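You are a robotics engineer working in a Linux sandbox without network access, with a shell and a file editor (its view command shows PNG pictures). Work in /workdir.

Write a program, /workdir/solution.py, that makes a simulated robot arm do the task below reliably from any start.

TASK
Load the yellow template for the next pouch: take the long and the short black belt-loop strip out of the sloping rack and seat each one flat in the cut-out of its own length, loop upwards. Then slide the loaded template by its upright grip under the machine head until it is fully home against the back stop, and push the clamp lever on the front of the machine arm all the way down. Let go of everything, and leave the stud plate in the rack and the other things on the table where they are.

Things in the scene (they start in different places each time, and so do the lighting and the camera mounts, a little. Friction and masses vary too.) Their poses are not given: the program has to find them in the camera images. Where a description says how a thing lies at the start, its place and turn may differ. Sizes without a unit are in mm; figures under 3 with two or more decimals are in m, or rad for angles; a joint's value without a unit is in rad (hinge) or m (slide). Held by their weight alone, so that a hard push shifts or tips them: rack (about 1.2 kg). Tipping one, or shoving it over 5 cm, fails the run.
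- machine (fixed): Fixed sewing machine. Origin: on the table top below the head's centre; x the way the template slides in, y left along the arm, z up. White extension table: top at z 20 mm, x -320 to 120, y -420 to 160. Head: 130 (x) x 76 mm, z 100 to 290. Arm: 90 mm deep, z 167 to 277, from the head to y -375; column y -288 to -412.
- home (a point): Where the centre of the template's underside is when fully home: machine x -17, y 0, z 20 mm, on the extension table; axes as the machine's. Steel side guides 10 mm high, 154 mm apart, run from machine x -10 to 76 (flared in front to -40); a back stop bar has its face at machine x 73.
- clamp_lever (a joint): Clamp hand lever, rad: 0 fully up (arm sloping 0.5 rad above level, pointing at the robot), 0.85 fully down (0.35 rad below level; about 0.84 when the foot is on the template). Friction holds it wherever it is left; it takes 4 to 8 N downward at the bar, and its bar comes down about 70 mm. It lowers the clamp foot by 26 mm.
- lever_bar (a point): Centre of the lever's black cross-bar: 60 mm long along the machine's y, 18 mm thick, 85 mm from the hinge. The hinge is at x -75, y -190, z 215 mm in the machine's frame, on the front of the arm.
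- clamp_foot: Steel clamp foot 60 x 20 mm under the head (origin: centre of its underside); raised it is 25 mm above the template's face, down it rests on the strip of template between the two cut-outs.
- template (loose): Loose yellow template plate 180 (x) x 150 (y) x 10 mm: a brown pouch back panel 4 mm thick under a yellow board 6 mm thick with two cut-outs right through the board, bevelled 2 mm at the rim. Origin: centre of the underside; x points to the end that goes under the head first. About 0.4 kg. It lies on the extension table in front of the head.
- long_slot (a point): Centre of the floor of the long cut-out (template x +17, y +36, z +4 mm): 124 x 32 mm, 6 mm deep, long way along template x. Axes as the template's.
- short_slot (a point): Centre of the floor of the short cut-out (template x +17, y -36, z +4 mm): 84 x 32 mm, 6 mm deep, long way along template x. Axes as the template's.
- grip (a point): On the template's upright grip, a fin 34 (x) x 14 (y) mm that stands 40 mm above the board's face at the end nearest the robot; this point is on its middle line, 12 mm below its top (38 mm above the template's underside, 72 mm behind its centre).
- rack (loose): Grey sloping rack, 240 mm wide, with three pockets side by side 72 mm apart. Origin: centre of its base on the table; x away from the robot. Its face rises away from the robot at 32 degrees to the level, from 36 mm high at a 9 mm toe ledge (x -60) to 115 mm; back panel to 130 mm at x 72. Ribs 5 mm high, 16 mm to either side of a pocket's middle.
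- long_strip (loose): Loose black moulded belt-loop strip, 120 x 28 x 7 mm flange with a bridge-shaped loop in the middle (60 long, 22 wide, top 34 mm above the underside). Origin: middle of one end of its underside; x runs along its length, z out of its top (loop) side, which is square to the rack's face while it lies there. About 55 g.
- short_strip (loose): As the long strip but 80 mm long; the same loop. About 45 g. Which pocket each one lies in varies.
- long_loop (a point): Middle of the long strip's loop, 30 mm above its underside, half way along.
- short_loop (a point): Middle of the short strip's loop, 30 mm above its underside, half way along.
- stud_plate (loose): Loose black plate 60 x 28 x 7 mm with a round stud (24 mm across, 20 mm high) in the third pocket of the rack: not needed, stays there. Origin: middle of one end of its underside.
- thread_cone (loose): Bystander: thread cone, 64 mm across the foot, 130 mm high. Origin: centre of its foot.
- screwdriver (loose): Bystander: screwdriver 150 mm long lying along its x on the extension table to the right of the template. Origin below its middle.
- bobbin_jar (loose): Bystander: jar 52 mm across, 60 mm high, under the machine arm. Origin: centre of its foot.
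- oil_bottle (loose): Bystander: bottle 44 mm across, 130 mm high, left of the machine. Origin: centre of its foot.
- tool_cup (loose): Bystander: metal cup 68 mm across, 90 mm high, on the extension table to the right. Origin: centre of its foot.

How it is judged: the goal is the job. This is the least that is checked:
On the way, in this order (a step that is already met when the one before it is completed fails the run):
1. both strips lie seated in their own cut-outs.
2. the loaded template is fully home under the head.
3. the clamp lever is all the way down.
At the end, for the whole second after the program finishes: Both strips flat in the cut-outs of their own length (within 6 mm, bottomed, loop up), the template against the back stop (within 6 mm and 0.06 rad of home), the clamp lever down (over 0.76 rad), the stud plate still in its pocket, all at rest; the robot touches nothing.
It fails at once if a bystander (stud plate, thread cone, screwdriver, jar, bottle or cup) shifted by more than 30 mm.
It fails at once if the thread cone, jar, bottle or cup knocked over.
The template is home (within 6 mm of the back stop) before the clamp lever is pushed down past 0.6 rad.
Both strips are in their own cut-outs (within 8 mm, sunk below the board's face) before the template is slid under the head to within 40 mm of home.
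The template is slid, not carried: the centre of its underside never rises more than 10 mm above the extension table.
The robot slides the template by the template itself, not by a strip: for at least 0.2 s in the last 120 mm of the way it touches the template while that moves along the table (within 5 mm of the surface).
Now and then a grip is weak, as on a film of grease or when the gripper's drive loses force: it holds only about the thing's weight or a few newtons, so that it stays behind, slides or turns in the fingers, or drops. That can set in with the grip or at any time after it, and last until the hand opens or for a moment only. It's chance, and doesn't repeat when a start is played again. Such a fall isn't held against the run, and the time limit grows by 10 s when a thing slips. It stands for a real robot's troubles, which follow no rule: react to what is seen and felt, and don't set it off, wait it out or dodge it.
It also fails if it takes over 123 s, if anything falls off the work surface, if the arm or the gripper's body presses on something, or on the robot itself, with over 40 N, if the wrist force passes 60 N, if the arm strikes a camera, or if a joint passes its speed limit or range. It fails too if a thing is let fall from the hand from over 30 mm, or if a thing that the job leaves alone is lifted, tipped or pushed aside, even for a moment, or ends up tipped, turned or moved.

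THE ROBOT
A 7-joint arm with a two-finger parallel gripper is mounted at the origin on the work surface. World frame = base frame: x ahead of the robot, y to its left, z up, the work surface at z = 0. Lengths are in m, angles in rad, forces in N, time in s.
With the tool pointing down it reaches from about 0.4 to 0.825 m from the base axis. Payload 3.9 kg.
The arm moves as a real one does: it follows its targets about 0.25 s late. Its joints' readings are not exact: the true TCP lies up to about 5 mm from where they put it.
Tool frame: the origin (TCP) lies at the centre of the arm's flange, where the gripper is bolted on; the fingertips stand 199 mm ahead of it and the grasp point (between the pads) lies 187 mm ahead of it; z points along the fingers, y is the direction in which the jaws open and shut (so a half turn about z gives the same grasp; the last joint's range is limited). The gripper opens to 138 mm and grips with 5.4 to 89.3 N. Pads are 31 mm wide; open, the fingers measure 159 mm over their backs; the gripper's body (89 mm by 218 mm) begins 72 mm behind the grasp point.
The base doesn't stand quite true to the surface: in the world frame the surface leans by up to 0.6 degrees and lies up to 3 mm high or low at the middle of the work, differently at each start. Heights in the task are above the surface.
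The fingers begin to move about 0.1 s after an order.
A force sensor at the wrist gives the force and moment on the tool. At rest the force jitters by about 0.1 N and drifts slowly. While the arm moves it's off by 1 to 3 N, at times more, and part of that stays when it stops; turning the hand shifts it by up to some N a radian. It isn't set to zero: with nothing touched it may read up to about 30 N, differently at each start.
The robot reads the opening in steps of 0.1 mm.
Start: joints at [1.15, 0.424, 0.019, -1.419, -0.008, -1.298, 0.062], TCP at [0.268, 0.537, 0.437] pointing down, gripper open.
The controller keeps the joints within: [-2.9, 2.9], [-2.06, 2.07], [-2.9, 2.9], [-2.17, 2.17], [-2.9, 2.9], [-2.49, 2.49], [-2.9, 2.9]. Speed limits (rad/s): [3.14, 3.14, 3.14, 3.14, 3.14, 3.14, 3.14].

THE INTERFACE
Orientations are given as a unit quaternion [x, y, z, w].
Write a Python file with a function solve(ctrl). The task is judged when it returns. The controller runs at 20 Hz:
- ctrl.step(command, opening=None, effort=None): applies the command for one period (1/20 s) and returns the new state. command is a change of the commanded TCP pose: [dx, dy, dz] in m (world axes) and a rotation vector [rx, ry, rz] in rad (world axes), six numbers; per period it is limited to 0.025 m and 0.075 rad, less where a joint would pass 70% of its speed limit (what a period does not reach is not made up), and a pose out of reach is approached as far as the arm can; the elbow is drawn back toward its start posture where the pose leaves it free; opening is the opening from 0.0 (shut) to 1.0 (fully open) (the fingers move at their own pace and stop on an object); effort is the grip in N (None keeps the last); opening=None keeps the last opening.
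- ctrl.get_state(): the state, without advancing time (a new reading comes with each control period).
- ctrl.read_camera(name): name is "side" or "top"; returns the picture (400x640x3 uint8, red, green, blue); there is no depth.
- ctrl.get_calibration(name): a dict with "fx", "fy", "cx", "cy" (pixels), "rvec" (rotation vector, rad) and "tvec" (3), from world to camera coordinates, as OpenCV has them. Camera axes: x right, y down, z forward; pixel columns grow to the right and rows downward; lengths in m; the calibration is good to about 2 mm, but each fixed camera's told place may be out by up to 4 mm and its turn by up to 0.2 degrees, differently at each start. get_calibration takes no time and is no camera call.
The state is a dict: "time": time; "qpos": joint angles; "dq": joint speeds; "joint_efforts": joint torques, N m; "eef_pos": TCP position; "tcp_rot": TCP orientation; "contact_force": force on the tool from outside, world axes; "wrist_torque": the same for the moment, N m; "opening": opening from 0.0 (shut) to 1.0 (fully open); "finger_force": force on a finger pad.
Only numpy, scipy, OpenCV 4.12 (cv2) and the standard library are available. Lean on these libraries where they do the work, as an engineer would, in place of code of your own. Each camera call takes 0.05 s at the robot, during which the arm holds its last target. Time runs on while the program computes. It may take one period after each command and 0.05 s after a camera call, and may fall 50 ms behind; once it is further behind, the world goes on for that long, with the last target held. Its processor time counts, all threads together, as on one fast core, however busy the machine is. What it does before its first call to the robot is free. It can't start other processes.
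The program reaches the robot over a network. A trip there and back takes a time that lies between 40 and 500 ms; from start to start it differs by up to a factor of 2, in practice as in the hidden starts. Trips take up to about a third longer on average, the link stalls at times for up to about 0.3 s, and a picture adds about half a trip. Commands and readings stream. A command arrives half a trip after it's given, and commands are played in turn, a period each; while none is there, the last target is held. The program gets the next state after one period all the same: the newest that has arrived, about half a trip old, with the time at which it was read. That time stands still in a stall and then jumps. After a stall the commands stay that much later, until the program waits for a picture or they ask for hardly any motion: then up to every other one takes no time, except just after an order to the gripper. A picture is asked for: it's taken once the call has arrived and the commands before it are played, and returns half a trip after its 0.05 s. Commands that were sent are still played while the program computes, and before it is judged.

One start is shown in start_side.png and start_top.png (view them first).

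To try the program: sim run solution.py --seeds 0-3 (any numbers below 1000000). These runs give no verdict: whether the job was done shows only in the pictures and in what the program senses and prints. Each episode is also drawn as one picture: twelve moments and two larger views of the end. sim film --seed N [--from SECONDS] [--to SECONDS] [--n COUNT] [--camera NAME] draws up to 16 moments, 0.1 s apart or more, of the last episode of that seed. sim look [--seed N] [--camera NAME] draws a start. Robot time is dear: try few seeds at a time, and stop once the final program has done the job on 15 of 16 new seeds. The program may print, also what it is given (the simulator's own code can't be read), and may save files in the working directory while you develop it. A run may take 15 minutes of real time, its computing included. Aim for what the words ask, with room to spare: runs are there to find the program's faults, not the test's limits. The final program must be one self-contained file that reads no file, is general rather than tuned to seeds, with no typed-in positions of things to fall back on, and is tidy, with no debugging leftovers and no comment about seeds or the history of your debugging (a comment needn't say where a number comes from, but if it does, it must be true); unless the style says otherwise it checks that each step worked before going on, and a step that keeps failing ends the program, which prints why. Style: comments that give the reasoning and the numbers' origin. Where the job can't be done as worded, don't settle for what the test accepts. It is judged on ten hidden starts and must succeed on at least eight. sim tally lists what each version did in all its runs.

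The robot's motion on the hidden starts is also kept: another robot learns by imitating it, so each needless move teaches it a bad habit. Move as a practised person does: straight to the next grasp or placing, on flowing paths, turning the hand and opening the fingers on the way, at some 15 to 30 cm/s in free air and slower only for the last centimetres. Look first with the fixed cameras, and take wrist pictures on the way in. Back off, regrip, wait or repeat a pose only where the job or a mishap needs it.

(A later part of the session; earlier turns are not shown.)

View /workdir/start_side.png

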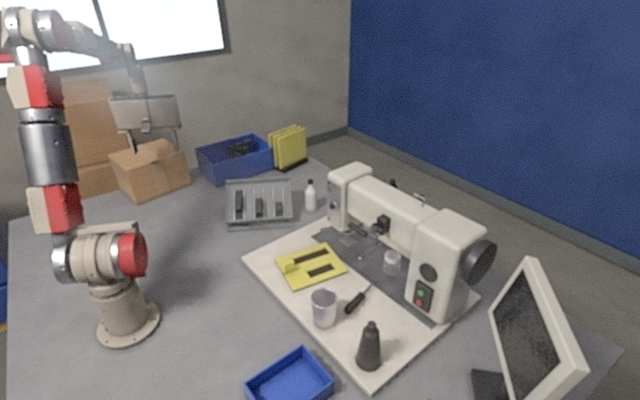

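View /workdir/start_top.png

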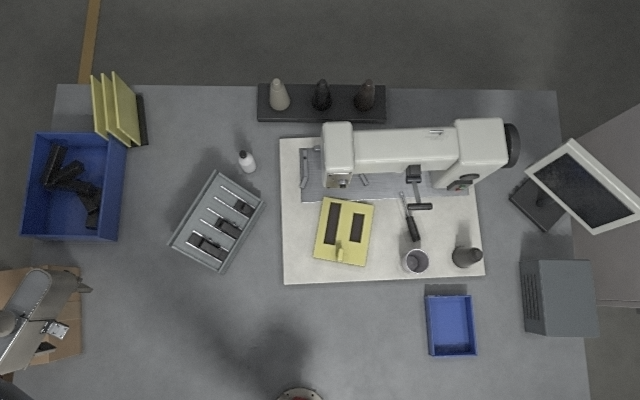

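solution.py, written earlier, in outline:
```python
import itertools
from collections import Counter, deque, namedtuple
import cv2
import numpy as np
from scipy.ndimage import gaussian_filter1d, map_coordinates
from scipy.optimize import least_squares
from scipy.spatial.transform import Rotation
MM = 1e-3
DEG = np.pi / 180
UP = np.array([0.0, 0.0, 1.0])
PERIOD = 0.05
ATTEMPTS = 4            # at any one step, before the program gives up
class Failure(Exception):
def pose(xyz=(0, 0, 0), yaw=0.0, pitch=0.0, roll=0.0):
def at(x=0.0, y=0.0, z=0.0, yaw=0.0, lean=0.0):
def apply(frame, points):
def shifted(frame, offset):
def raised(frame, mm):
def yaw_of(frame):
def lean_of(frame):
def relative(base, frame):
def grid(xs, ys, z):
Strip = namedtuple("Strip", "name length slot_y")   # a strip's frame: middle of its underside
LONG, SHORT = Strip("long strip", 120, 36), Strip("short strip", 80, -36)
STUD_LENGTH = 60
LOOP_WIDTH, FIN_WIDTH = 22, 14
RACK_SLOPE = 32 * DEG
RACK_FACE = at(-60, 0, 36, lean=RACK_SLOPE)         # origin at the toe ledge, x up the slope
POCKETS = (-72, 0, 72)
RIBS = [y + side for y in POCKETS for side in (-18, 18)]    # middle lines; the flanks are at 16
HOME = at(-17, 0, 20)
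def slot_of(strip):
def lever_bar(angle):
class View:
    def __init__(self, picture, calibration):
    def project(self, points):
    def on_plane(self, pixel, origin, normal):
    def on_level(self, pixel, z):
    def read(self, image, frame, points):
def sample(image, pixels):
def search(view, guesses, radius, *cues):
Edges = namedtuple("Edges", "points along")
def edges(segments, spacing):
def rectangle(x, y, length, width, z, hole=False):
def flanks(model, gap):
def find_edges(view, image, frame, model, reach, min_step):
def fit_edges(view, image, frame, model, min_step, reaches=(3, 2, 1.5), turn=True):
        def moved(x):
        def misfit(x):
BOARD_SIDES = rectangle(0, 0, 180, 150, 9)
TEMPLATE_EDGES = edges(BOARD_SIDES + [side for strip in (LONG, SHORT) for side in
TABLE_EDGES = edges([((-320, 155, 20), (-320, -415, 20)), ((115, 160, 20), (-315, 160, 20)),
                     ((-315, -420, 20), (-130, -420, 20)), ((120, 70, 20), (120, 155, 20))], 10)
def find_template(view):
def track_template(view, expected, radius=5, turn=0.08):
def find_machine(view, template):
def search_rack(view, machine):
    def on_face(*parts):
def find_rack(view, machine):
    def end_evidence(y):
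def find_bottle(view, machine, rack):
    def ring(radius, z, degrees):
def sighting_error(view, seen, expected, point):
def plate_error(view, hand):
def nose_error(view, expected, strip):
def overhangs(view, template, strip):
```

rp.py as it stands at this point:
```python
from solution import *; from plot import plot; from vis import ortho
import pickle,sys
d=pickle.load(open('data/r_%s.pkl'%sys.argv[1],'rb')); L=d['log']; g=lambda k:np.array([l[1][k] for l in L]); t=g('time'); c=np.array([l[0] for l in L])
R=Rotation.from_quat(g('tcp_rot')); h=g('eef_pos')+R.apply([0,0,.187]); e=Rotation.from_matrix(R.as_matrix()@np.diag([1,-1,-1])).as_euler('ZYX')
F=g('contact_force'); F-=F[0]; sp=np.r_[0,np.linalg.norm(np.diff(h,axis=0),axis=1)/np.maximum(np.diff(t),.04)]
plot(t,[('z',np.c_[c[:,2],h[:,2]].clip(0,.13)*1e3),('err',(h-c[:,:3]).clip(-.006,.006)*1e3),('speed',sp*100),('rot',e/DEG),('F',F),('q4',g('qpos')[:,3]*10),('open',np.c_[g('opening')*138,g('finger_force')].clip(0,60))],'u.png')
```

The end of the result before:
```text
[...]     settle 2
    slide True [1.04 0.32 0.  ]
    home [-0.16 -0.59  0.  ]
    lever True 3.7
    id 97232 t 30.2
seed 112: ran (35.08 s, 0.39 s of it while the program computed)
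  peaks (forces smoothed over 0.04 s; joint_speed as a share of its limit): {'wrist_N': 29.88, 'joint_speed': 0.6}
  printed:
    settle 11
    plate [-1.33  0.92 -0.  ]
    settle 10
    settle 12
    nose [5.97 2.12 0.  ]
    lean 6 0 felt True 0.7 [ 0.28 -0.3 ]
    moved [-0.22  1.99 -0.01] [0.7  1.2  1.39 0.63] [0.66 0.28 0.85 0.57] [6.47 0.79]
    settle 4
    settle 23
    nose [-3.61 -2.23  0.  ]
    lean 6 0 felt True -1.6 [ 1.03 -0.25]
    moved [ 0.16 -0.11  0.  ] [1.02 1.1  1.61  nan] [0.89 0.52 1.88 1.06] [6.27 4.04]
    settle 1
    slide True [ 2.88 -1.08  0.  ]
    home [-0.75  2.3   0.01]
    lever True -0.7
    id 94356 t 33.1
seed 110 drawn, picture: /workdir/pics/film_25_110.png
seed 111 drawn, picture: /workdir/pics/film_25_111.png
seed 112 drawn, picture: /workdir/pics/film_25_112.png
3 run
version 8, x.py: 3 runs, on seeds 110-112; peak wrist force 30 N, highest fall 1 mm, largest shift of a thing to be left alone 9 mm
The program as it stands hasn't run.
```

```bash
cd /workdir && cat > df.py <<'E'
from solution import *
import pickle,sys
np.set_printoptions(precision=2,suppress=True,linewidth=200)
r=[]
for k in sys.argv[1:]:
    d=pickle.load(open('data/r_%s.pkl'%k,'rb')); a=d['pics'][0][0].astype(float); b=d['pics'][-1][0].astype(float)
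    o=np.clip(128+2.5*(b-a),0,255)[80:330,90:500]; r.append(cv2.resize(np.hstack([a[80:330,90:500],o]),None,fx=2.2,fy=2.2))
    v=View(*d['pics'][-1][:2]); v0=View(*d['pics'][0][:2])
    ribs = edges([side for y in RIBS for side in rectangle(64, y, 118, 6, 4)[::2]], 8)
    patch=apply(RACK_FACE,np.vstack([grid(range(0,150,2),range(-120,121,2),3)]))
    keep=np.ones(len(patch),bool); loc=apply(np.linalg.inv(RACK_FACE),patch)/MM
    for L,P in d['pockets'].items():
        y=relative(d['K'],P)[1]; keep&=~((abs(loc[:,1]-y)<34)&(loc[:,0]<L+30))
    patch=patch[keep]; ref=v0.read(v0.light,d['K'],patch)
    f=least_squares(lambda x:(lambda q:q-q.mean())(v.read(v.light,d['K']@at(x[0],x[1],yaw=x[2]/100),patch)-ref),[.1,.1,.1],diff_step=None,loss='soft_l1',f_scale=.05); print(k,'rack moved',f.x)
cv2.imwrite('t.png',np.vstack(r)[...,::-1].astype(np.uint8))
E
python3 df.py 98329 97232 94356
```

View /workdir/t.png

```text
98329 rack moved [-6.51  4.59 -1.42]
97232 rack moved [-0.9   0.91 -0.13]
94356 rack moved [-0.14  0.74 -0.68]
```

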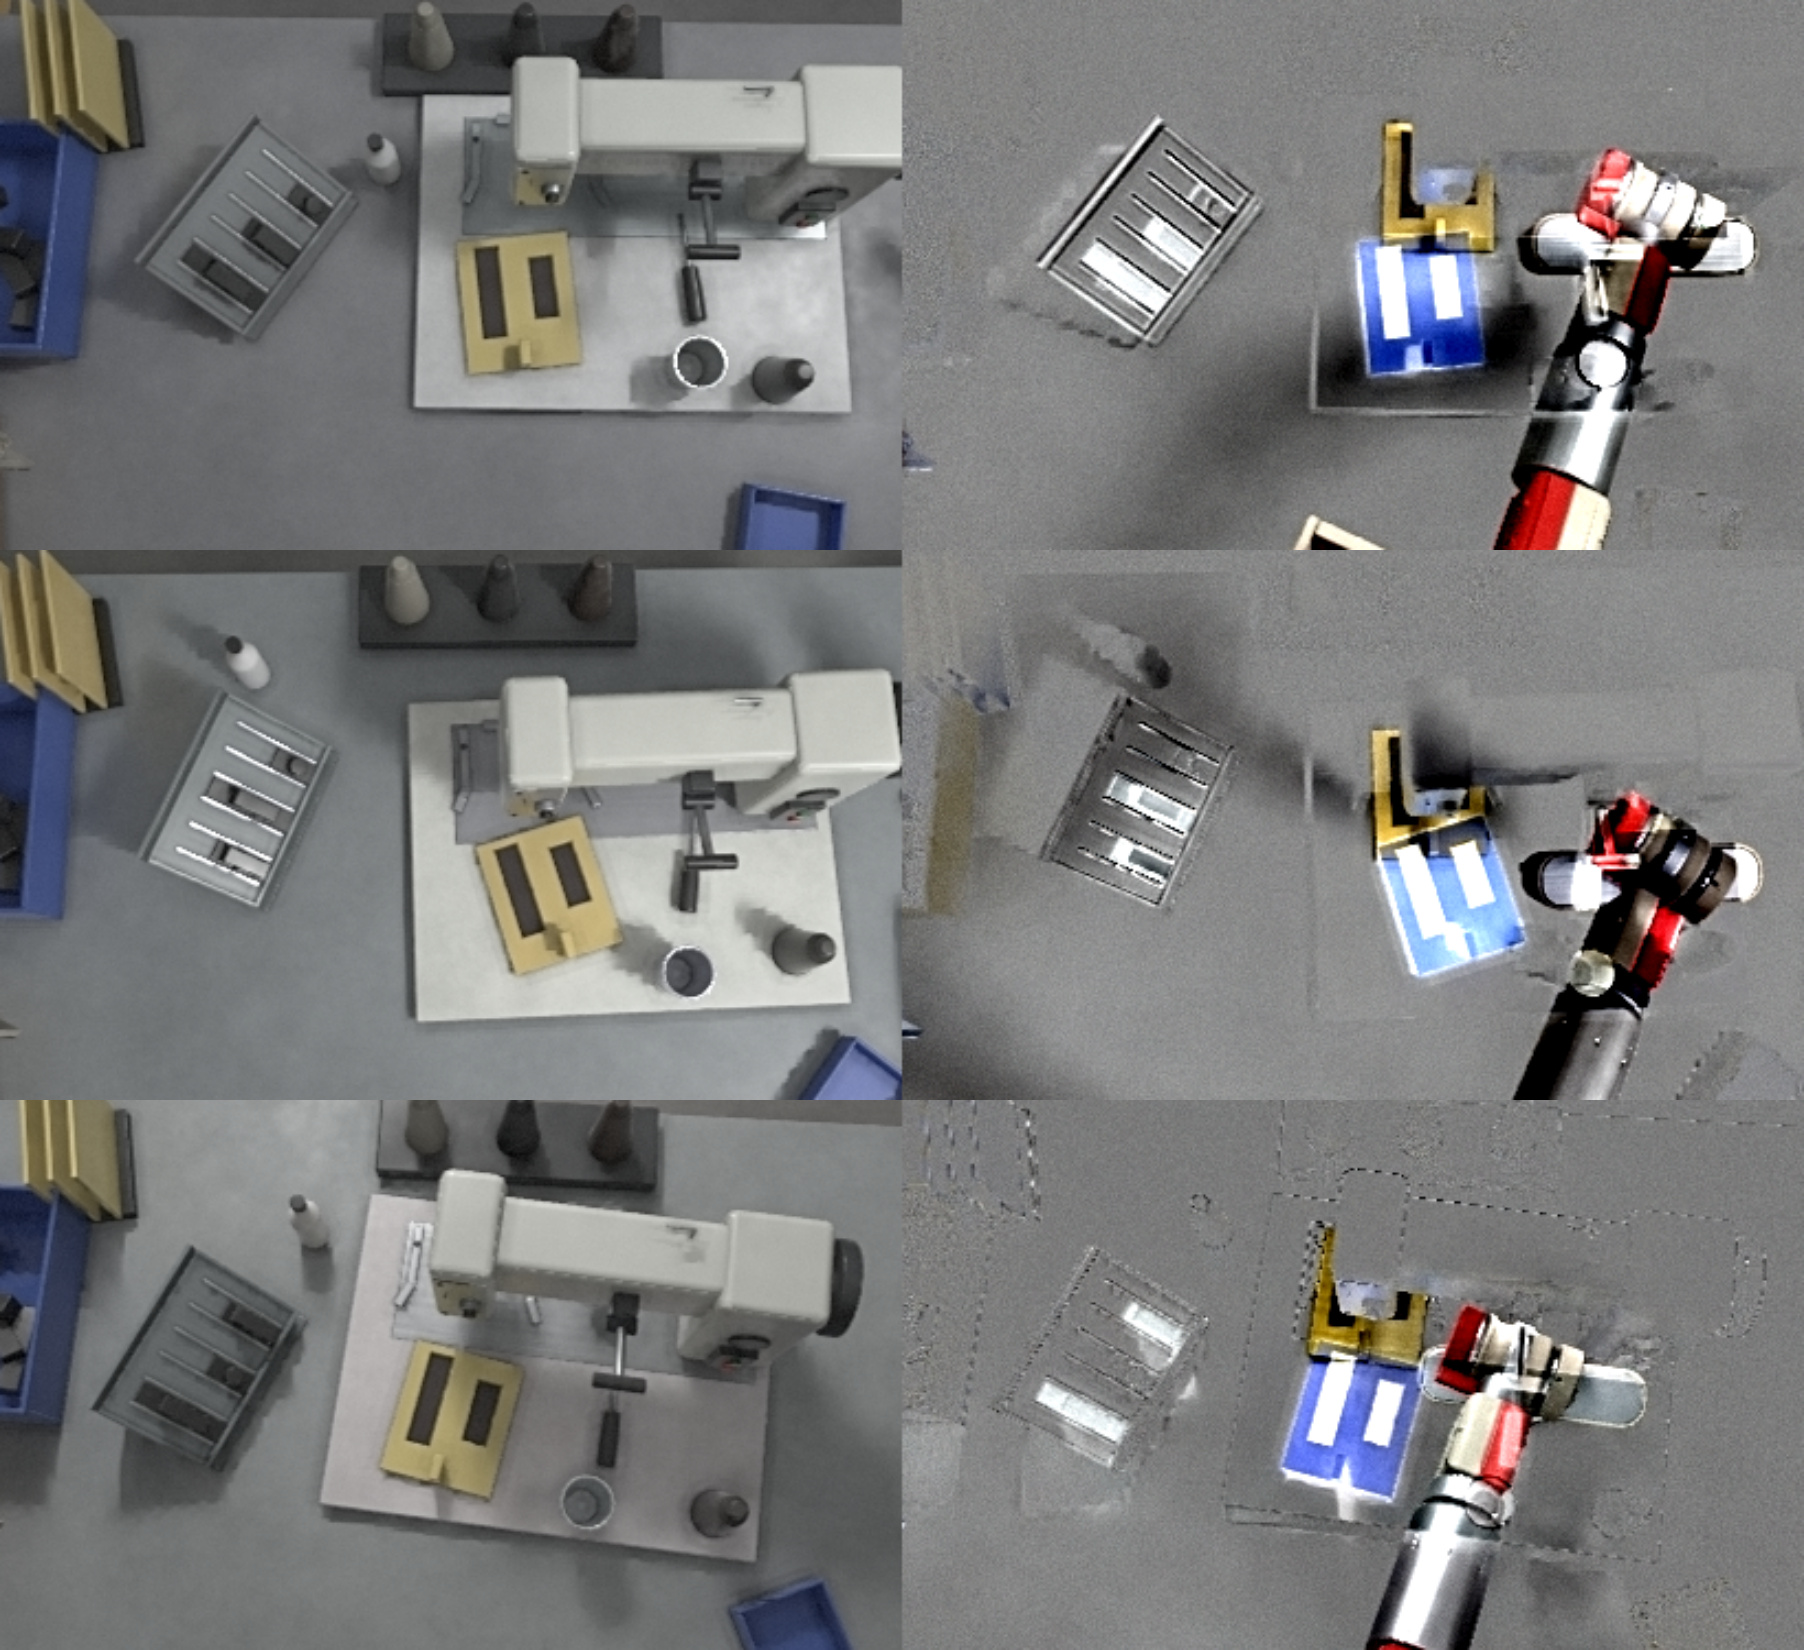

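```bash
cd /workdir && cat > pk.py <<'E'
from solution import *
import pickle,sys
np.set_printoptions(precision=1,suppress=True,linewidth=200)
d=pickle.load(open('data/r_%s.pkl'%sys.argv[1],'rb')); L=d['log']; K=d['K']
for n,P in d['pockets'].items():
    print('strip',n); F0=None
    for c,st,b in L:
        R=Rotation.from_quat(st['tcp_rot']); h=st['eef_pos']+R.apply([0,0,.187])-b
        Ki=np.linalg.inv(K); g=apply(Ki,apply(P,(0,0,.032)))
        e=(apply(Ki,h)-g)*1e3; ec=(apply(Ki,c[:3]-b)-g)*1e3
        if np.linalg.norm(e)<45:
            if F0 is None: F0=st['contact_force']
            print('%.2f'%st['time'],ec,e,'F',K[:3,:3].T@(st['contact_force']-F0),'w %.1f'%(st['opening']*138),'ff %.1f'%st['finger_force'],b*1e3)
E
python3 pk.py 98329 | awk 'NR%2==0 || /strip/'
```

```text
strip 120
3.75 [ 0.  0. 35.] [ 0.3  1.7 42.6] F [0. 0. 0.] w 52.0 ff 0.0 [0. 0. 0.]
3.86 [ 0.  0. 35.] [ 1.4  3.8 38.2] F [-1.4 -0.5  0.4] w 52.0 ff 0.0 [0. 0. 0.]
3.96 [ 0.  0. 35.] [ 1.8  4.1 36.4] F [-0.7 -1.1  0.5] w 52.0 ff 0.0 [0. 0. 0.]
4.06 [ 0.  0. 35.] [ 1.4  3.3 35.5] F [-0.7 -1.1  0.3] w 52.0 ff 0.0 [0. 0. 0.]
4.80 [-5.9  2.2 35. ] [-6.8  0.8 34.6] F [-1.4 -1.   0.5] w 52.0 ff 0.0 [5.1 3.7 0. ]
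4.90 [-5.6  2.1 33.1] [-6.8  0.8 34.6] F [-1.3 -1.   0.6] w 52.0 ff 0.0 [5.1 3.7 0. ]
5.00 [-4.2  1.5 24.5] [-6.7  0.9 34.6] F [-1.5 -1.1  0.7] w 52.0 ff 0.0 [5.1 3.7 0. ]
5.10 [-2.   0.7 12. ] [-6.6  1.3 34.5] F [-1.5 -1.3  0.5] w 52.0 ff 0.0 [5.1 3.7 0. ]
5.18 [-0.4  0.2  2.6] [-6.4  1.7 34.5] F [-1.3 -1.1  0.6] w 52.0 ff 0.0 [5.1 3.7 0. ]
5.29 [-0.  0.  0.] [-6.2  2.  34.5] F [-1.4 -0.9  0.7] w 52.0 ff 0.0 [5.1 3.7 0. ]
5.38 [-0. -0.  0.] [-5.4  2.1 33.8] F [-1.2 -1.4  1.5] w 52.0 ff 0.0 [5.1 3.7 0. ]
5.50 [-0. -0.  0.] [-4.   3.  27.9] F [-1.1 -1.5  1.3] w 52.0 ff 0.0 [5.1 3.7 0. ]
5.59 [-0. -0.  0.] [-2.4  3.2 20.1] F [-0.8 -2.   0.2] w 52.0 ff 0.0 [5.1 3.7 0. ]
5.70 [-0. -0.  0.] [-1.2  2.7 10.3] F [-0.6 -1.2  0.4] w 52.0 ff 0.0 [5.1 3.7 0. ]
5.80 [-0. -0.  0.] [-0.9  1.2  4.6] F [-1.4 -1.4  0.2] w 52.0 ff 0.0 [5.1 3.7 0. ]
5.90 [-0. -0.  0.] [-1.  -0.5  1.9] F [-1.4 -0.9  0.7] w 52.0 ff 0.0 [5.1 3.7 0. ]
5.99 [-0. -0.  0.] [-1.3 -2.1  0.9] F [-1.5 -1.1  0.2] w 52.0 ff 0.0 [5.1 3.7 0. ]
6.10 [-0. -0.  0.] [-2.1 -3.3  0.2] F [-1.4 -1.   0.5] w 52.0 ff 0.0 [5.1 3.7 0. ]
6.19 [-0. -0.  0.] [-2.3 -3.6 -0.1] F [-1.3 -1.3  0.4] w 52.0 ff 0.0 [5.1 3.7 0. ]
6.29 [-0. -0.  0.] [-2.  -3.1 -0.2] F [-1.2 -1.1  0.7] w 52.0 ff 0.0 [5.1 3.7 0. ]
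6.40 [-0. -0.  0.] [-1.2 -1.8 -0.2] F [-1.  -0.7  1.2] w 52.0 ff 0.0 [5.1 3.7 0. ]
6.50 [-0. -0.  0.] [-0.6 -0.7 -0.2] F [-0.8 -1.2  0.7] w 46.1 ff 0.0 [5.1 3.7 0. ]
6.58 [-0. -0.  0.] [-0.4 -0.4 -0.2] F [-1.2 -1.2  0.7] w 26.7 ff 0.0 [5.1 3.7 0. ]
6.69 [-0. -0.  0.] [-0.4 -0.4 -0.3] F [-1.4 -1.3  1.1] w 22.0 ff 8.0 [5.1 3.7 0. ]
6.80 [-0.  -0.   3.1] [-0.4 -0.4 -0.3] F [-1.5 -1.1  1.2] w 22.0 ff 8.0 [5.1 3.7 0. ]
6.88 [-0.9 -0.6 16.3] [-0.4 -0.5 -0.3] F [-1.9 -0.8  1.8] w 22.0 ff 8.0 [5.1 3.7 0. ]
6.99 [-4.8 -3.1 33.7] [-0.4 -0.6 -0.3] F [-1.8 -1.   3.1] w 22.0 ff 8.0 [5.1 3.7 0. ]
7.09 [-12.8  -8.2  43.6] [-0.4 -0.6 -0.3] F [-1.9 -0.9  3.7] w 22.0 ff 8.0 [5.1 3.7 0. ]
7.20 [-25.7 -16.5  42.8] [-0.4 -0.6 -0.3] F [-2.  -0.8  4.2] w 22.0 ff 8.0 [5.1 3.7 0. ]
7.30 [-43.2 -27.7  39.2] [-0.4 -0.5 -0.3] F [ 0.5 -3.   1.9] w 22.0 ff 8.0 [5.1 3.7 0. ]
7.40 [-64.7 -41.5  34.9] [-3.7  1.   3.1] F [ 0.7 -2.6 -1.2] w 22.0 ff 8.0 [5.1 3.7 0. ]
7.48 [-89.2 -57.2  29.9] [-7.4  3.1 11.9] F [-1.  -0.5 -1.7] w 22.0 ff 8.0 [5.1 3.7 0. ]
7.60 [-115.4  -74.    24.6] [-9.9  1.7 26.1] F [-1.3 -1.4  1.2] w 22.0 ff 8.0 [5.1 3.7 0. ]
7.70 [-141.8  -90.9   19.2] [-14.1  -0.3  33.2] F [-0.5 -1.3  0.3] w 22.0 ff 8.0 [5.1 3.7 0. ]
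7.80 [-166.9 -107.1   14.1] [-22.5  -5.6  36.7] F [0.3 1.4 0.7] w 22.0 ff 8.0 [5.1 3.7 0. ]
strip 80
15.19 [0. 0. 0.] [-11.4   1.9  39.8] F [0. 0. 0.] w 52.0 ff 0.0 [5.1 3.7 0. ]
15.94 [0. 0. 0.] [-0.2 -0.7  0.6] F [-0.2 -0.8 -0.2] w 52.0 ff 0.0 [5.1 3.7 0. ]
16.04 [0. 0. 0.] [-0.2 -0.6  0.2] F [-0.3 -0.8 -0.1] w 52.0 ff 0.0 [5.1 3.7 0. ]
16.14 [0. 0. 0.] [-0.2 -0.5  0.1] F [-0.1 -1.   0. ] w 52.0 ff 0.0 [5.1 3.7 0. ]
16.23 [0. 0. 0.] [-0.1 -0.2 -0. ] F [-0.3 -1.3  0.2] w 52.0 ff 0.0 [5.1 3.7 0. ]
16.35 [0. 0. 0.] [ 0.1  0.2 -0.1] F [-0.1 -1.1  0. ] w 51.6 ff 0.0 [5.1 3.7 0. ]
16.44 [0. 0. 0.] [ 0.5  0.8 -0.1] F [-0.4 -1.1 -0.1] w 35.2 ff 0.0 [5.1 3.7 0. ]
16.54 [-3.4  1.8  0. ] [-2.6  3.  -0.1] F [ 0.1 -1.2  0.3] w 22.0 ff 8.0 [8.5 5.5 0. ]
16.64 [-3.4  1.8  3.1] [-2.6  3.  -0.1] F [-0.  -1.2  1.7] w 22.0 ff 8.0 [8.5 5.5 0. ]
16.74 [-4.9  1.3 16.4] [-2.6  3.  -0.1] F [ 0.1 -1.3  3.4] w 22.0 ff 8.0 [8.5 5.5 0. ]
16.83 [-11.1  -1.1  34. ] [-2.6  3.1 -0.1] F [ 0.7 -1.4  4.2] w 22.0 ff 8.0 [8.5 5.5 0. ]
16.95 [-23.6  -6.   44.7] [-2.7  3.1 -0.1] F [ 1.7 -2.   4.2] w 22.0 ff 8.0 [8.5 5.5 0. ]
17.05 [-42.6 -13.3  45. ] [-2.6  3.1 -0.1] F [ 1.2 -1.7  5.6] w 22.0 ff 8.0 [8.5 5.5 0. ]
17.13 [-67.1 -22.8  43.1] [-2.8  3.2 -0.1] F [ 2.5 -3.   2.5] w 22.0 ff 8.0 [8.5 5.5 0. ]
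17.25 [-95.4 -33.7  40.9] [-8.3  5.8  3.2] F [-1.4 -1.7 -1.5] w 22.0 ff 8.0 [8.5 5.5 0. ]
17.33 [-125.   -45.2   38.7] [-12.8   3.4  13.3] F [-1.7  0.5 -1.2] w 22.0 ff 8.0 [8.5 5.5 0. ]
17.44 [-153.6  -56.2   36.5] [-20.2  -2.6  28.1] F [-1.5 -1.3 -1. ] w 22.0 ff 8.0 [8.5 5.5 0. ]
```

```bash
cd /workdir && cat > lf.py <<'E'
from solution import *
import pickle,sys
np.set_printoptions(precision=1,suppress=True,linewidth=200)
for k in sys.argv[1:]:
  d=pickle.load(open('data/r_%s.pkl'%k,'rb')); L=d['log']; K=d['K']
  H=np.array([st['eef_pos']+Rotation.from_quat(st['tcp_rot']).apply([0,0,.187]) for c,st,b in L]); W=np.array([l[1]['opening']*138 for l in L]); F=np.array([l[1]['contact_force'] for l in L])
  for i in range(1,len(L)):
    if W[i]<23.5<W[i-1] and relative(d['M'],pose(H[i]))[1]>160:
        D=(H[i:i+40]-H[i])@K[:3,:3]*1e3; z=np.maximum.accumulate(D[:,2]); n=np.argmax(z>14)
        f=(F[i:i+n+1]-F[i-4])@K[:3,:3]
        print(k,'yaw-bearing %.2f'%(yaw_of(K)-np.arctan2(H[i,1],H[i,0])),'x',np.interp([2,4,7,10,14],z,D[:,0]),'y',np.interp([2,4,7,10,14],z,D[:,1]),'F',f.min(0),f.max(0))
E
python3 lf.py 98329 97232 94356 97326 95211 96474
```

```text
98329 yaw-bearing 0.45 x [-2.1 -3.7 -5.6 -6.4 -7.2] y [1.  1.7 2.8 3.2 3.3] F [-1.1 -2.1 -2.4] [2.2 0.7 3.7]
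98329 yaw-bearing 0.56 x [ -4.   -6.2  -8.3  -9.3 -10.5] y [2.  2.7 2.6 1.6 0.1] F [-2.5 -2.1 -3.1] [3.1 1.4 5.6]
97232 yaw-bearing 0.74 x [-1.2 -2.4 -3.7 -5.  -6.2] y [1.4 2.8 3.9 5.  5.1] F [-0.6 -2.  -3.8] [2.8 1.  3.6]
97232 yaw-bearing 0.67 x [-1.7 -2.8 -3.9 -4.7 -5.7] y [2.6 3.2 4.1 4.9 4.7] F [-2.2 -1.2 -2. ] [2.6 1.2 1.5]
94356 yaw-bearing 0.50 x [-1.3 -2.7 -4.3 -5.8 -7. ] y [1.5 2.1 2.6 3.2 2.9] F [-1.2 -1.7 -1.5] [2.6 0.8 1. ]
94356 yaw-bearing 0.71 x [-1.2 -1.4 -1.6 -1.5 -1.4] y [1.6 1.5 1.4 1.2 0.9] F [-0.7 -1.4 -3.2] [1.6 0.2 2.7]
97326 yaw-bearing 0.42 x [-1.7 -2.9 -4.  -4.6 -5.3] y [1.9 2.7 3.7 3.8 3.7] F [-3.  -1.  -1.9] [4.9 3.7 3.3]
97326 yaw-bearing 0.54 x [-166.6 -166.6 -166.6 -166.6 -166.5] y [-74.9 -74.5 -74.  -73.5 -72.6] F [-2.4 -3.1 -2.5] [ 1.1  1.3 -0.1]
95211 yaw-bearing 0.27 x [-3.1 -4.3 -5.  -5.5 -5.4] y [2.3 3.  3.  2.9 2.3] F [-1.3 -1.  -2.5] [2.3 0.7 1.4]
95211 yaw-bearing 0.52 x [-117.7 -118.3 -118.6 -119.  -119.4] y [-115.  -114.3 -113.7 -113.1 -112.3] F [-2.3 -5.3 -0.6] [-0.3  0.4  1.6]
96474 yaw-bearing 0.24 x [-6.  -6.1 -6.3 -6.1 -5.9] y [ 1.1  0.7 -0.  -0.5 -1.1] F [-2.6 -0.5 -2.6] [1.4 1.3 2.2]
96474 yaw-bearing 0.24 x [-4.8 -5.8 -6.8 -7.  -7.1] y [-0.4 -0.5 -0.7 -1.2 -1.9] F [-1.1 -0.4 -2.2] [4.8 2.4 2.2]
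96474 yaw-bearing 0.48 x [-116.  -117.  -118.2 -119.4 -121. ] y [-127.3 -127.6 -128.  -128.4 -129. ] F [-3.2 -2.9 -1.2] [1.6 1.5 2.4]
```

```bash
cd /workdir && cat > lf2.py <<'E'
from solution import *
import pickle,sys
np.set_printoptions(precision=1,suppress=True,linewidth=200)
for k in sys.argv[1:]:
  d=pickle.load(open('data/r_%s.pkl'%k,'rb')); L=d['log']; K=d['K']
  H=np.array([st['eef_pos']+Rotation.from_quat(st['tcp_rot']).apply([0,0,.187]) for c,st,b in L]); W=np.array([l[1]['opening']*138 for l in L]); F=np.array([l[1]['contact_force'] for l in L]); Q=np.array([l[1]['qpos'] for l in L]); C=np.array([l[0][:3] for l in L]); E=np.array([l[1]['joint_efforts'] for l in L])
  for i in range(1,len(L)):
    if W[i]<23.5<W[i-1] and relative(d['M'],pose(H[i]))[1]>160:
        B=pose(yaw=np.arctan2(H[i,1],H[i,0]))[:3,:3]; print(k,Q[i])
        for j in range(i-2,i+19): print('%.2f'%L[j][1]['time'],(C[j]-C[i])@B*1e3,(H[j]-C[i])@B*1e3,(Q[j]-Q[i])*1e3,(F[j]-F[i-4])@B,(E[j]-E[i])[[1,3,5]])
E
python3 lf2.py 98329 96474 | head -90
```

```text
98329 [ 0.3  0.4  0.2 -1.9  0.6 -0.4 -1.1]
6.55 [0. 0. 0.] [-0.2 -0.7 -0.2] [ 0.6 -0.  -1.1  0.1  1.2 -0.3 -0.7] [-0.1 -0.5  0.1] [0.2 0.2 0. ]
6.58 [0. 0. 0.] [-0.2 -0.5 -0.2] [ 0.4  0.  -0.6  0.1  0.7 -0.2 -0.3] [-0.1 -0.4  0. ] [0.1 0.2 0.1]
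6.63 [0. 0. 0.] [-0.2 -0.5 -0.3] [0. 0. 0. 0. 0. 0. 0.] [-0.2 -0.5  0.6] [0. 0. 0.]
6.69 [0. 0. 0.] [-0.2 -0.5 -0.3] [-0.5 -0.   0.6  0.  -0.7 -0.1  0.6] [-0.3 -0.6  0.4] [-0.1 -0.2  0. ]
6.73 [0.  0.  0.5] [-0.1 -0.5 -0.2] [-0.7 -0.   0.9 -0.  -1.2 -0.1  1. ] [-0.4 -0.6  0.6] [-0.3 -0.4  0.2]
6.80 [-0.  -0.   3.1] [-0.1 -0.5 -0.3] [-1.2 -0.   1.5 -0.  -1.9 -0.1  1.7] [-0.5 -0.5  0.5] [-0.4 -0.6  0.1]
6.84 [-0.1 -0.2  8.5] [-0.1 -0.5 -0.3] [-1.5 -0.1  1.9 -0.1 -2.4 -0.   2. ] [-0.8 -0.5  0.8] [-0.6 -0.8  0.3]
6.88 [-0.6 -0.9 16.3] [-0.1 -0.6 -0.3] [-1.8 -0.1  2.3 -0.1 -2.8  0.1  2.4] [-0.9 -0.4  1.1] [-0.7 -0.9  0.3]
6.95 [-1.5 -2.4 25.2] [-0.1 -0.7 -0.3] [-2.3 -0.1  2.9 -0.4 -3.3  0.9  3. ] [-0.3 -0.2  1.6] [-1.  -0.   0.1]
6.99 [-3.  -4.8 33.7] [-0.1 -0.7 -0.3] [-2.5 -0.2  3.3 -0.6 -3.8  1.2  3.3] [-0.7 -0.5  2.4] [-1.2 -0.2 -0. ]
7.05 [-5.1 -8.3 40.1] [-0.1 -0.7 -0.3] [-2.9 -0.3  3.9 -0.7 -4.3  1.4  3.8] [-0.7 -0.4  2.7] [-1.3 -0.4 -0.1]
7.09 [ -8.  -13.   43.6] [-0.1 -0.7 -0.3] [-3.2 -0.3  4.2 -0.8 -4.7  1.5  4.1] [-0.9 -0.4  3. ] [-1.4 -0.4  0.1]
7.13 [-11.6 -18.9  44.1] [-0.1 -0.7 -0.3] [-3.4 -0.3  4.6 -0.8 -5.1  1.5  4.5] [-1.  -0.3  3.2] [-1.8 -0.4 -0. ]
7.20 [-15.9 -26.   42.8] [-0.1 -0.7 -0.3] [-3.7 -0.3  4.9 -0.8 -5.9  1.5  5.4] [-1.  -0.4  3.5] [-5.   0.  -0.2]
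7.25 [-21.  -34.3  41.1] [-0.1 -0.7 -0.3] [-3.5 -0.3  5.  -0.7 -7.3  1.5  6.9] [-0.6 -0.1  3.7] [-13.3   1.4  -1.4]
7.30 [-26.8 -43.7  39.2] [-0.1 -0.7 -0.3] [ -2.8  -0.4   4.8  -0.4 -10.3   0.7   9.9] [ 2.2 -1.3  1.2] [-22.9   4.4  -2.2]
7.35 [-33.2 -54.2  37.1] [-1.2 -0.4  0.3] [  0.5  -2.5   2.   -0.9 -15.6  -1.9  14.3] [ 2.9 -0.9 -2.1] [-27.9   9.3  -2.3]
7.40 [-40.1 -65.5  34.9] [-3.8 -0.7  3.1] [  5.6  -8.9  -6.   -0.2 -22.8 -14.3  26.1] [ 2.2 -0.9 -1.9] [-26.5  12.3  -2.1]
7.44 [-47.6 -77.7  32.4] [-6.6 -0.4  7. ] [ 11.1 -16.8 -14.5   1.7 -29.6 -30.5  41.2] [-0.6  0.5 -1.9] [-24.3  13.9  -1.4]
7.48 [-55.3 -90.4  29.9] [-8.  -0.5 11.9] [ 18.7 -25.4 -23.7   3.9 -37.6 -41.7  55.6] [-0.2  0.3 -2.4] [-23.7  14.1  -1.3]
7.55 [ -63.4 -103.5   27.3] [-8.5 -1.6 20.8] [ 31.  -39.6 -38.6   8.7 -50.9 -55.3  80.5] [-0.2  0.1  0.2] [-20.3  12.3  -1.6]
98329 [ 0.   0.5  0.4 -1.9  0.4 -0.4 -1.1]
16.39 [0. 0. 0.] [ 0.   0.5 -0.1] [-1.3 -0.1  0.2 -0.1 -1.8 -0.1  1.7] [ 0.1 -0.1  0.1] [ 0.1 -0.7  0.3]
16.44 [0. 0. 0.] [ 0.   0.9 -0.1] [-0.8 -0.   0.2 -0.1 -1.  -0.1  1. ] [-0.  -0.2 -0.1] [ 0.  -0.4  0.3]
16.49 [0. 0. 0.] [ 0.1  1.4 -0.1] [0. 0. 0. 0. 0. 0. 0.] [ 0.8 -0.  -0.7] [0. 0. 0.]
16.54 [0. 0. 0.] [ 0.1  1.4 -0.1] [ 0.9 -0.1 -1.2  0.1  1.4  0.1 -1.8] [ 0.4 -0.1  0.3] [ 0.3  0.5 -0.1]
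16.59 [0.  0.  0.5] [ 0.1  1.4 -0.1] [ 2.1 -0.1 -2.8  0.2  3.   0.1 -3. ] [0.4 0.1 0.8] [ 0.4  0.9 -0.3]
16.64 [-0.  -0.   3.1] [ 0.1  1.4 -0.1] [ 3.5 -0.2 -4.5  0.3  4.5  0.3 -4.2] [ 0.3 -0.1  1.7] [ 0.7  1.5 -0.6]
16.69 [-0.2 -0.3  8.5] [ 0.1  1.4 -0.1] [ 4.9 -0.2 -6.2  0.4  6.1  0.4 -5.5] [ 0.5 -0.4  2.6] [ 1.   2.1 -0.9]
16.74 [-1.  -1.3 16.4] [ 0.1  1.4 -0.1] [ 6.3 -0.3 -8.   0.5  7.7  0.5 -6.8] [ 0.5 -0.2  3.4] [ 1.3  2.9 -1.3]
16.79 [-2.5 -3.3 25.4] [ 0.   1.4 -0.1] [ 7.7 -0.4 -9.7  0.6  9.3  0.6 -8.2] [ 0.5 -0.2  4.1] [ 1.7  3.6 -1.7]
16.83 [-5.  -6.6 34. ] [ 0.   1.5 -0.1] [  8.8  -0.4 -11.1   0.8  10.7   0.4  -9.4] [1.1 0.1 4.2] [ 2.1  4.2 -1.8]
16.89 [ -8.4 -11.2  40.8] [-0.   1.5 -0.1] [ 10.1  -0.5 -13.    1.   13.5   0.1 -12.4] [ 2.  -0.2  4.1] [ 2.6  5.1 -1.9]
16.95 [-13.  -17.3  44.7] [-0.   1.4 -0.1] [ 11.   -0.5 -14.8   1.1  17.7   0.2 -15.2] [2.3 0.1 4.2] [ 3.1  6.2 -1.9]
17.00 [-18.6 -24.8  45.7] [-0.   1.4 -0.1] [ 12.1  -0.5 -16.4   1.1  20.1   0.4 -16.3] [1.9 0.2 4.8] [ 3.   7.2 -1.9]
17.05 [-25.3 -33.6  45. ] [-0.   1.5 -0.1] [ 13.6  -0.6 -18.1   1.2  21.3   0.7 -17. ] [1.7 0.2 5.6] [-0.1  8.7 -1.9]
17.08 [-32.8 -43.5  44.1] [-0.   1.5 -0.1] [ 14.9  -0.6 -19.6   1.6  21.6   0.2 -17.1] [ 1.9 -0.3  4.9] [-5.5  8.2 -1.9]
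17.13 [-41.1 -54.6  43.1] [-0.2  1.5 -0.1] [ 17.1  -0.3 -22.6   3.6  21.6  -3.7 -17.1] [ 3.5 -0.3  2.5] [-20.7   7.9  -2.4]
17.19 [-50.  -66.4  42.1] [-1.9  1.4  0.2] [ 20.4  -1.6 -28.3   5.7  20.9 -13.5 -12. ] [ 3.6 -0.  -1.3] [-29.4   9.8  -2. ]
17.25 [-59.3 -78.8  40.9] [-6.3  0.8  3.2] [ 24.9  -9.6 -37.6   7.8  14.5 -35.2   2.4] [-0.6 -1.2 -1.5] [-28.3  11.   -1.3]
17.29 [-68.9 -91.4  39.8] [-8.5 -0.9  7.3] [ 28.9 -18.7 -46.3   8.1  12.8 -45.9  11.8] [-2.5 -0.6 -3.1] [-27.2  14.2  -0.9]
17.33 [ -78.4 -104.2   38.7] [-8.8 -3.6 13.3] [ 34.5 -29.3 -56.8  10.4  10.3 -53.8  24.4] [-2.   0.4 -1.2] [-26.3  12.5  -1.2]
17.39 [ -87.8 -116.6   37.6] [-9.5 -8.4 22.3] [ 44.8 -46.  -75.1  12.9   5.3 -63.2  47. ] [-0.3 -2.  -0.3] [-20.9  10.3  -1.4]
96474 [ 0.5  0.3  0.1 -2.1  0.6 -0.2 -0.9]
5.70 [0. 0. 0.] [-0.1  0.  -0.2] [-2.4  0.   0.9  0.2  0.1  0.1  1.1] [ 0.1 -0.2  0.2] [-0.2 -0.   0.1]
5.76 [0. 0. 0.] [-0.2  0.2 -0.2] [-2.4  0.   1.   0.2  0.2 -0.4  0.8] [-1.  -0.3  4.1] [-0.2 -0.   0.1]
5.80 [0. 0. 0.] [-0.3  0.9 -0.3] [0. 0. 0. 0. 0. 0. 0.] [-2.4 -1.1  1.1] [0. 0. 0.]
5.86 [0. 0. 0.] [-0.2  1.2 -0.1] [ 0.4 -0.1  0.1  0.1  0.1 -0.  -0. ] [-1.6  0.1  2.2] [ 0.1 -0.   0.1]
5.89 [0.  0.  0.5] [-0.2  1.2 -0.1] [ 0.2 -0.2  0.3  0.1  0.1 -0.1  0. ] [-1.3 -0.1  1.9] [ 0.2 -0.1  0. ]
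5.96 [-0.  -0.   3.1] [-0.2  1.2 -0.2] [-0.4 -0.1  0.8  0.1  0.1 -0.1 -0.1] [-0.2  0.1  0.6] [ 0.4 -0.   0. ]
6.01 [-0.1 -0.1  8.5] [-0.2  1.7 -0.4] [ 0.2  0.3  1.2  0.1  0.1  0.  -0.5] [ 0.9 -0.1 -0.3] [-1.3 -0.1  0. ]
6.06 [-0.3 -0.6 16.4] [-0.2  2.3 -0.3] [ 1.4  0.2  1.1  0.1  0.   0.1 -0.3] [ 0.1 -0.2  0.1] [-0.  -0.1  0. ]
6.11 [-0.7 -1.5 25.5] [-0.1  2.7 -0.3] [ 1.8  0.2  1.3  0.2  0.1  0.2 -0.3] [0.5 0.5 0.1] [-0.  -0.1  0.1]
6.15 [-1.4 -3.1 34.2] [-0.2  2.3 -0.3] [ 1.2  0.2  1.2  0.2  0.1  0.  -0.3] [ 0.4  0.3 -0.2] [ 0.  -0.   0.1]
6.21 [-2.4 -5.3 41. ] [-0.2  1.9 -0.3] [ 0.4  0.2  1.2  0.2  0.1 -0.1 -0.7] [-0.1  0.4 -0. ] [-0.   0.1  0.1]
6.26 [-3.8 -8.5 45. ] [-0.2  1.7 -0.3] [ 0.   0.2  1.3  0.2  0.1 -0.2 -0.7] [-0.2  0.9  0.4] [-0.3  0.1  0.1]
6.29 [ -5.6 -12.5  46.1] [-0.2  1.4 -0.3] [-0.3  0.2  1.2  0.2  0.1 -0.1 -0.6] [-0.9  0.6  0.2] [-1.4  0.3 -0.2]
6.35 [ -7.8 -17.5  45.6] [-0.2  1.5 -0.3] [-0.2  0.2  1.1  0.2  0.1 -0.1 -0.3] [-0.8  0.6  0.2] [-8.2  2.1 -1.2]
6.41 [-10.5 -23.4  44.8] [-0.9  1.8 -0.5] [ 3.8  0.2 -2.9  0.6 -2.5 -2.8  5.4] [0.3 1.  0.7] [-22.7   6.9  -1.9]
6.44 [-13.6 -30.3  43.8] [-2.6  1.7 -0.8] [ 8.5 -0.4 -9.   0.3 -6.9 -8.  11.1] [ 1.   0.3 -0.7] [-25.3  11.3  -1.8]
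6.50 [-17.2 -38.2  42.7] [-6.4  0.8  0.7] [ 20.4  -5.9 -25.8   0.9 -18.3 -23.6  25.7] [-2.   0.9 -2.6] [-25.6  15.4  -1.2]
6.56 [-21.1 -47.1  41.5] [-6.4 -0.6  7. ] [ 36.3 -15.5 -47.    7.9 -33.8 -40.2  44.5] [-0.5 -0.3 -1.2] [-22.6  13.2  -1.7]
6.61 [-25.5 -56.9  40.1] [-5.8 -1.6 13.9] [ 51.7 -25.4 -66.3  15.4 -48.7 -55.9  63. ] [1.4 0.2 0.5] [-20.2  12.2  -1.7]
6.65 [-30.3 -67.5  38.6] [-5.9 -2.3 19.4] [ 64.5 -33.6 -82.1  21.  -61.1 -69.1  78.1] [ 2.   0.2 -0.2] [-18.8  12.3  -1.7]
6.70 [-30.3 -67.5  38.6] [-6.5 -3.5 25.2] [ 76.7 -42.6 -98.5  26.5 -74.2 -84.   94.1] [0.4 1.4 0.4] [-17.4  12.3  -1.8]
96474 [ 0.5  0.3  0.2 -2.1  0.6 -0.2 -0.8]
14.08 [0. 0. 0.] [-0.  -0.2 -0.2] [-1.2  0.2 -0.2  0.4 -0.1  0.1  0.3] [-0.1 -0.   0.1] [ 0.  -0.9 -0. ]
14.13 [0. 0. 0.] [-0.  -0.2 -0.2] [-1.2  0.2 -0.3  0.4 -0.1  0.1  0.3] [-0.1 -0.1  0. ] [ 0.1 -1.  -0. ]
14.20 [0. 0. 0.] [-0.2  0.7 -0.3] [0. 0. 0. 0. 0. 0. 0.] [-1.2  0.9  2.2] [0. 0. 0.]
14.25 [0. 0. 0.] [-0.2  0.3 -0.3] [-0.5  0.  -0.2  0.1 -0.  -0.1 -0.3] [-0.9  1.   1.5] [ 0.  -0.5 -0.1]
14.30 [0.  0.  0.5] [-0.3  0.3 -0.3] [-0.2  0.  -0.2 -0.  -0.1  0.1 -0.3] [-1.   0.5  1.1] [ 0.1 -0.5 -0.1]
14.35 [-0.  -0.   3.1] [-0.2  0.3 -0.3] [-0.3  0.1 -0.2 -0.  -0.1  0.1 -0.3] [-1.1  0.5  1.6] [ 0.1 -0.5 -0.1]
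14.39 [-0.1 -0.1  8.6] [-0.3  0.3 -0.3] [-0.3  0.1 -0.3  0.  -0.1 -0.  -0.4] [-1.3  0.6  1.8] [ 0.  -0.6 -0.1]
14.43 [-0.3 -0.6 16.4] [-0.2  0.3 -0.3] [-0.3  0.  -0.2  0.  -0.1  0.1 -0.4] [-1.1  0.4  1.4] [ 0.  -0.6 -0.1]
14.49 [-0.7 -1.5 25.5] [-0.2  0.3 -0.3] [-0.3  0.  -0.3  0.  -0.1  0.1 -0.4] [-1.1  0.5  1.4] [ 0.1 -0.5 -0.1]
14.55 [-1.4 -3.1 34.2] [-0.2  0.3 -0.3] [-0.3  0.  -0.3  0.  -0.1  0.1 -0.4] [-1.   0.6  1.5] [-0.  -0.6  0. ]
14.60 [-2.4 -5.3 41. ] [-0.3  0.3 -0.3] [-0.3  0.1 -0.2  0.  -0.1  0.1 -0.4] [-1.1  0.6  1.6] [-0.1 -0.5  0. ]
14.65 [-3.8 -8.5 45. ] [-0.2  0.3 -0.3] [-0.3  0.  -0.3  0.  -0.1  0.1 -0.4] [-1.2  0.5  1.7] [-0.1 -0.5 -0.1]
14.70 [ -5.6 -12.5  46.1] [-0.2  0.3 -0.3] [-0.3  0.1 -0.3  0.  -0.   0.  -0.4] [-1.   0.9  1.7] [-2.  -0.  -0.3]
14.74 [ -7.8 -17.4  45.6] [-0.3  0.2 -0.2] [ 0.2  0.1 -1.1  0.2  0.1 -0.2 -0.4] [-0.   2.3  1.6] [-6.9  1.3 -1.1]
14.80 [-10.5 -23.4  44.8] [-0.4  0.1 -0.2] [ 4.   0.1 -5.2  0.9 -0.7 -1.4  2.8] [2.6 3.1 1.5] [-21.1   5.5  -2. ]
14.85 [-13.6 -30.3  43.8] [-2.  -0.3  0.1] [ 10.6  -1.6 -13.8   1.4  -6.4  -7.8   9.5] [ 4.5  1.8 -0.3] [-24.    9.1  -2.5]
14.90 [-17.1 -38.2  42.7] [-5.1 -0.9  1.9] [ 20.5  -7.1 -27.9   2.6 -15.1 -22.4  21.6] [ 1.   1.5 -2.2] [-24.4  12.9  -1.9]
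14.95 [-21.1 -47.1  41.5] [-6.7 -1.5  6.3] [ 33.1 -15.5 -44.7   6.9 -26.4 -39.2  36.4] [-0.7  1.4 -1.6] [-23.   13.8  -1.6]
15.00 [-25.4 -56.9  40.1] [-6.8 -2.7 12.7] [ 46.5 -25.6 -62.7  13.5 -39.2 -55.5  52.2] [ 1.2 -0.1 -1.5] [-20.8  12.7  -1.8]
15.05 [-30.2 -67.5  38.7] [-6.6 -4.  19.4] [ 59.2 -35.9 -79.9  20.4 -52.1 -71.6  68.1] [1.  0.4 0.7] [-18.6  12.   -1.9]
15.10 [-35.3 -78.9  37.1] [-7.1 -5.8 25.2] [ 69.5 -45.3 -95.4  26.  -63.7 -86.4  82.2] [0.5 1.  0.1] [-17.5  12.2  -1.8]
96474 [ 0.5  0.2 -0.1 -2.1  0.5 -0.3 -0.7]
15.73 [ 4.5 25.6  3.3] [ 36.9 193.   26.8] [36.6 -0.5 23.8  0.9  0.  13.8  7.6] [-0.6  0.2 -0.2] [-10.8  -0.9   0.1]
```

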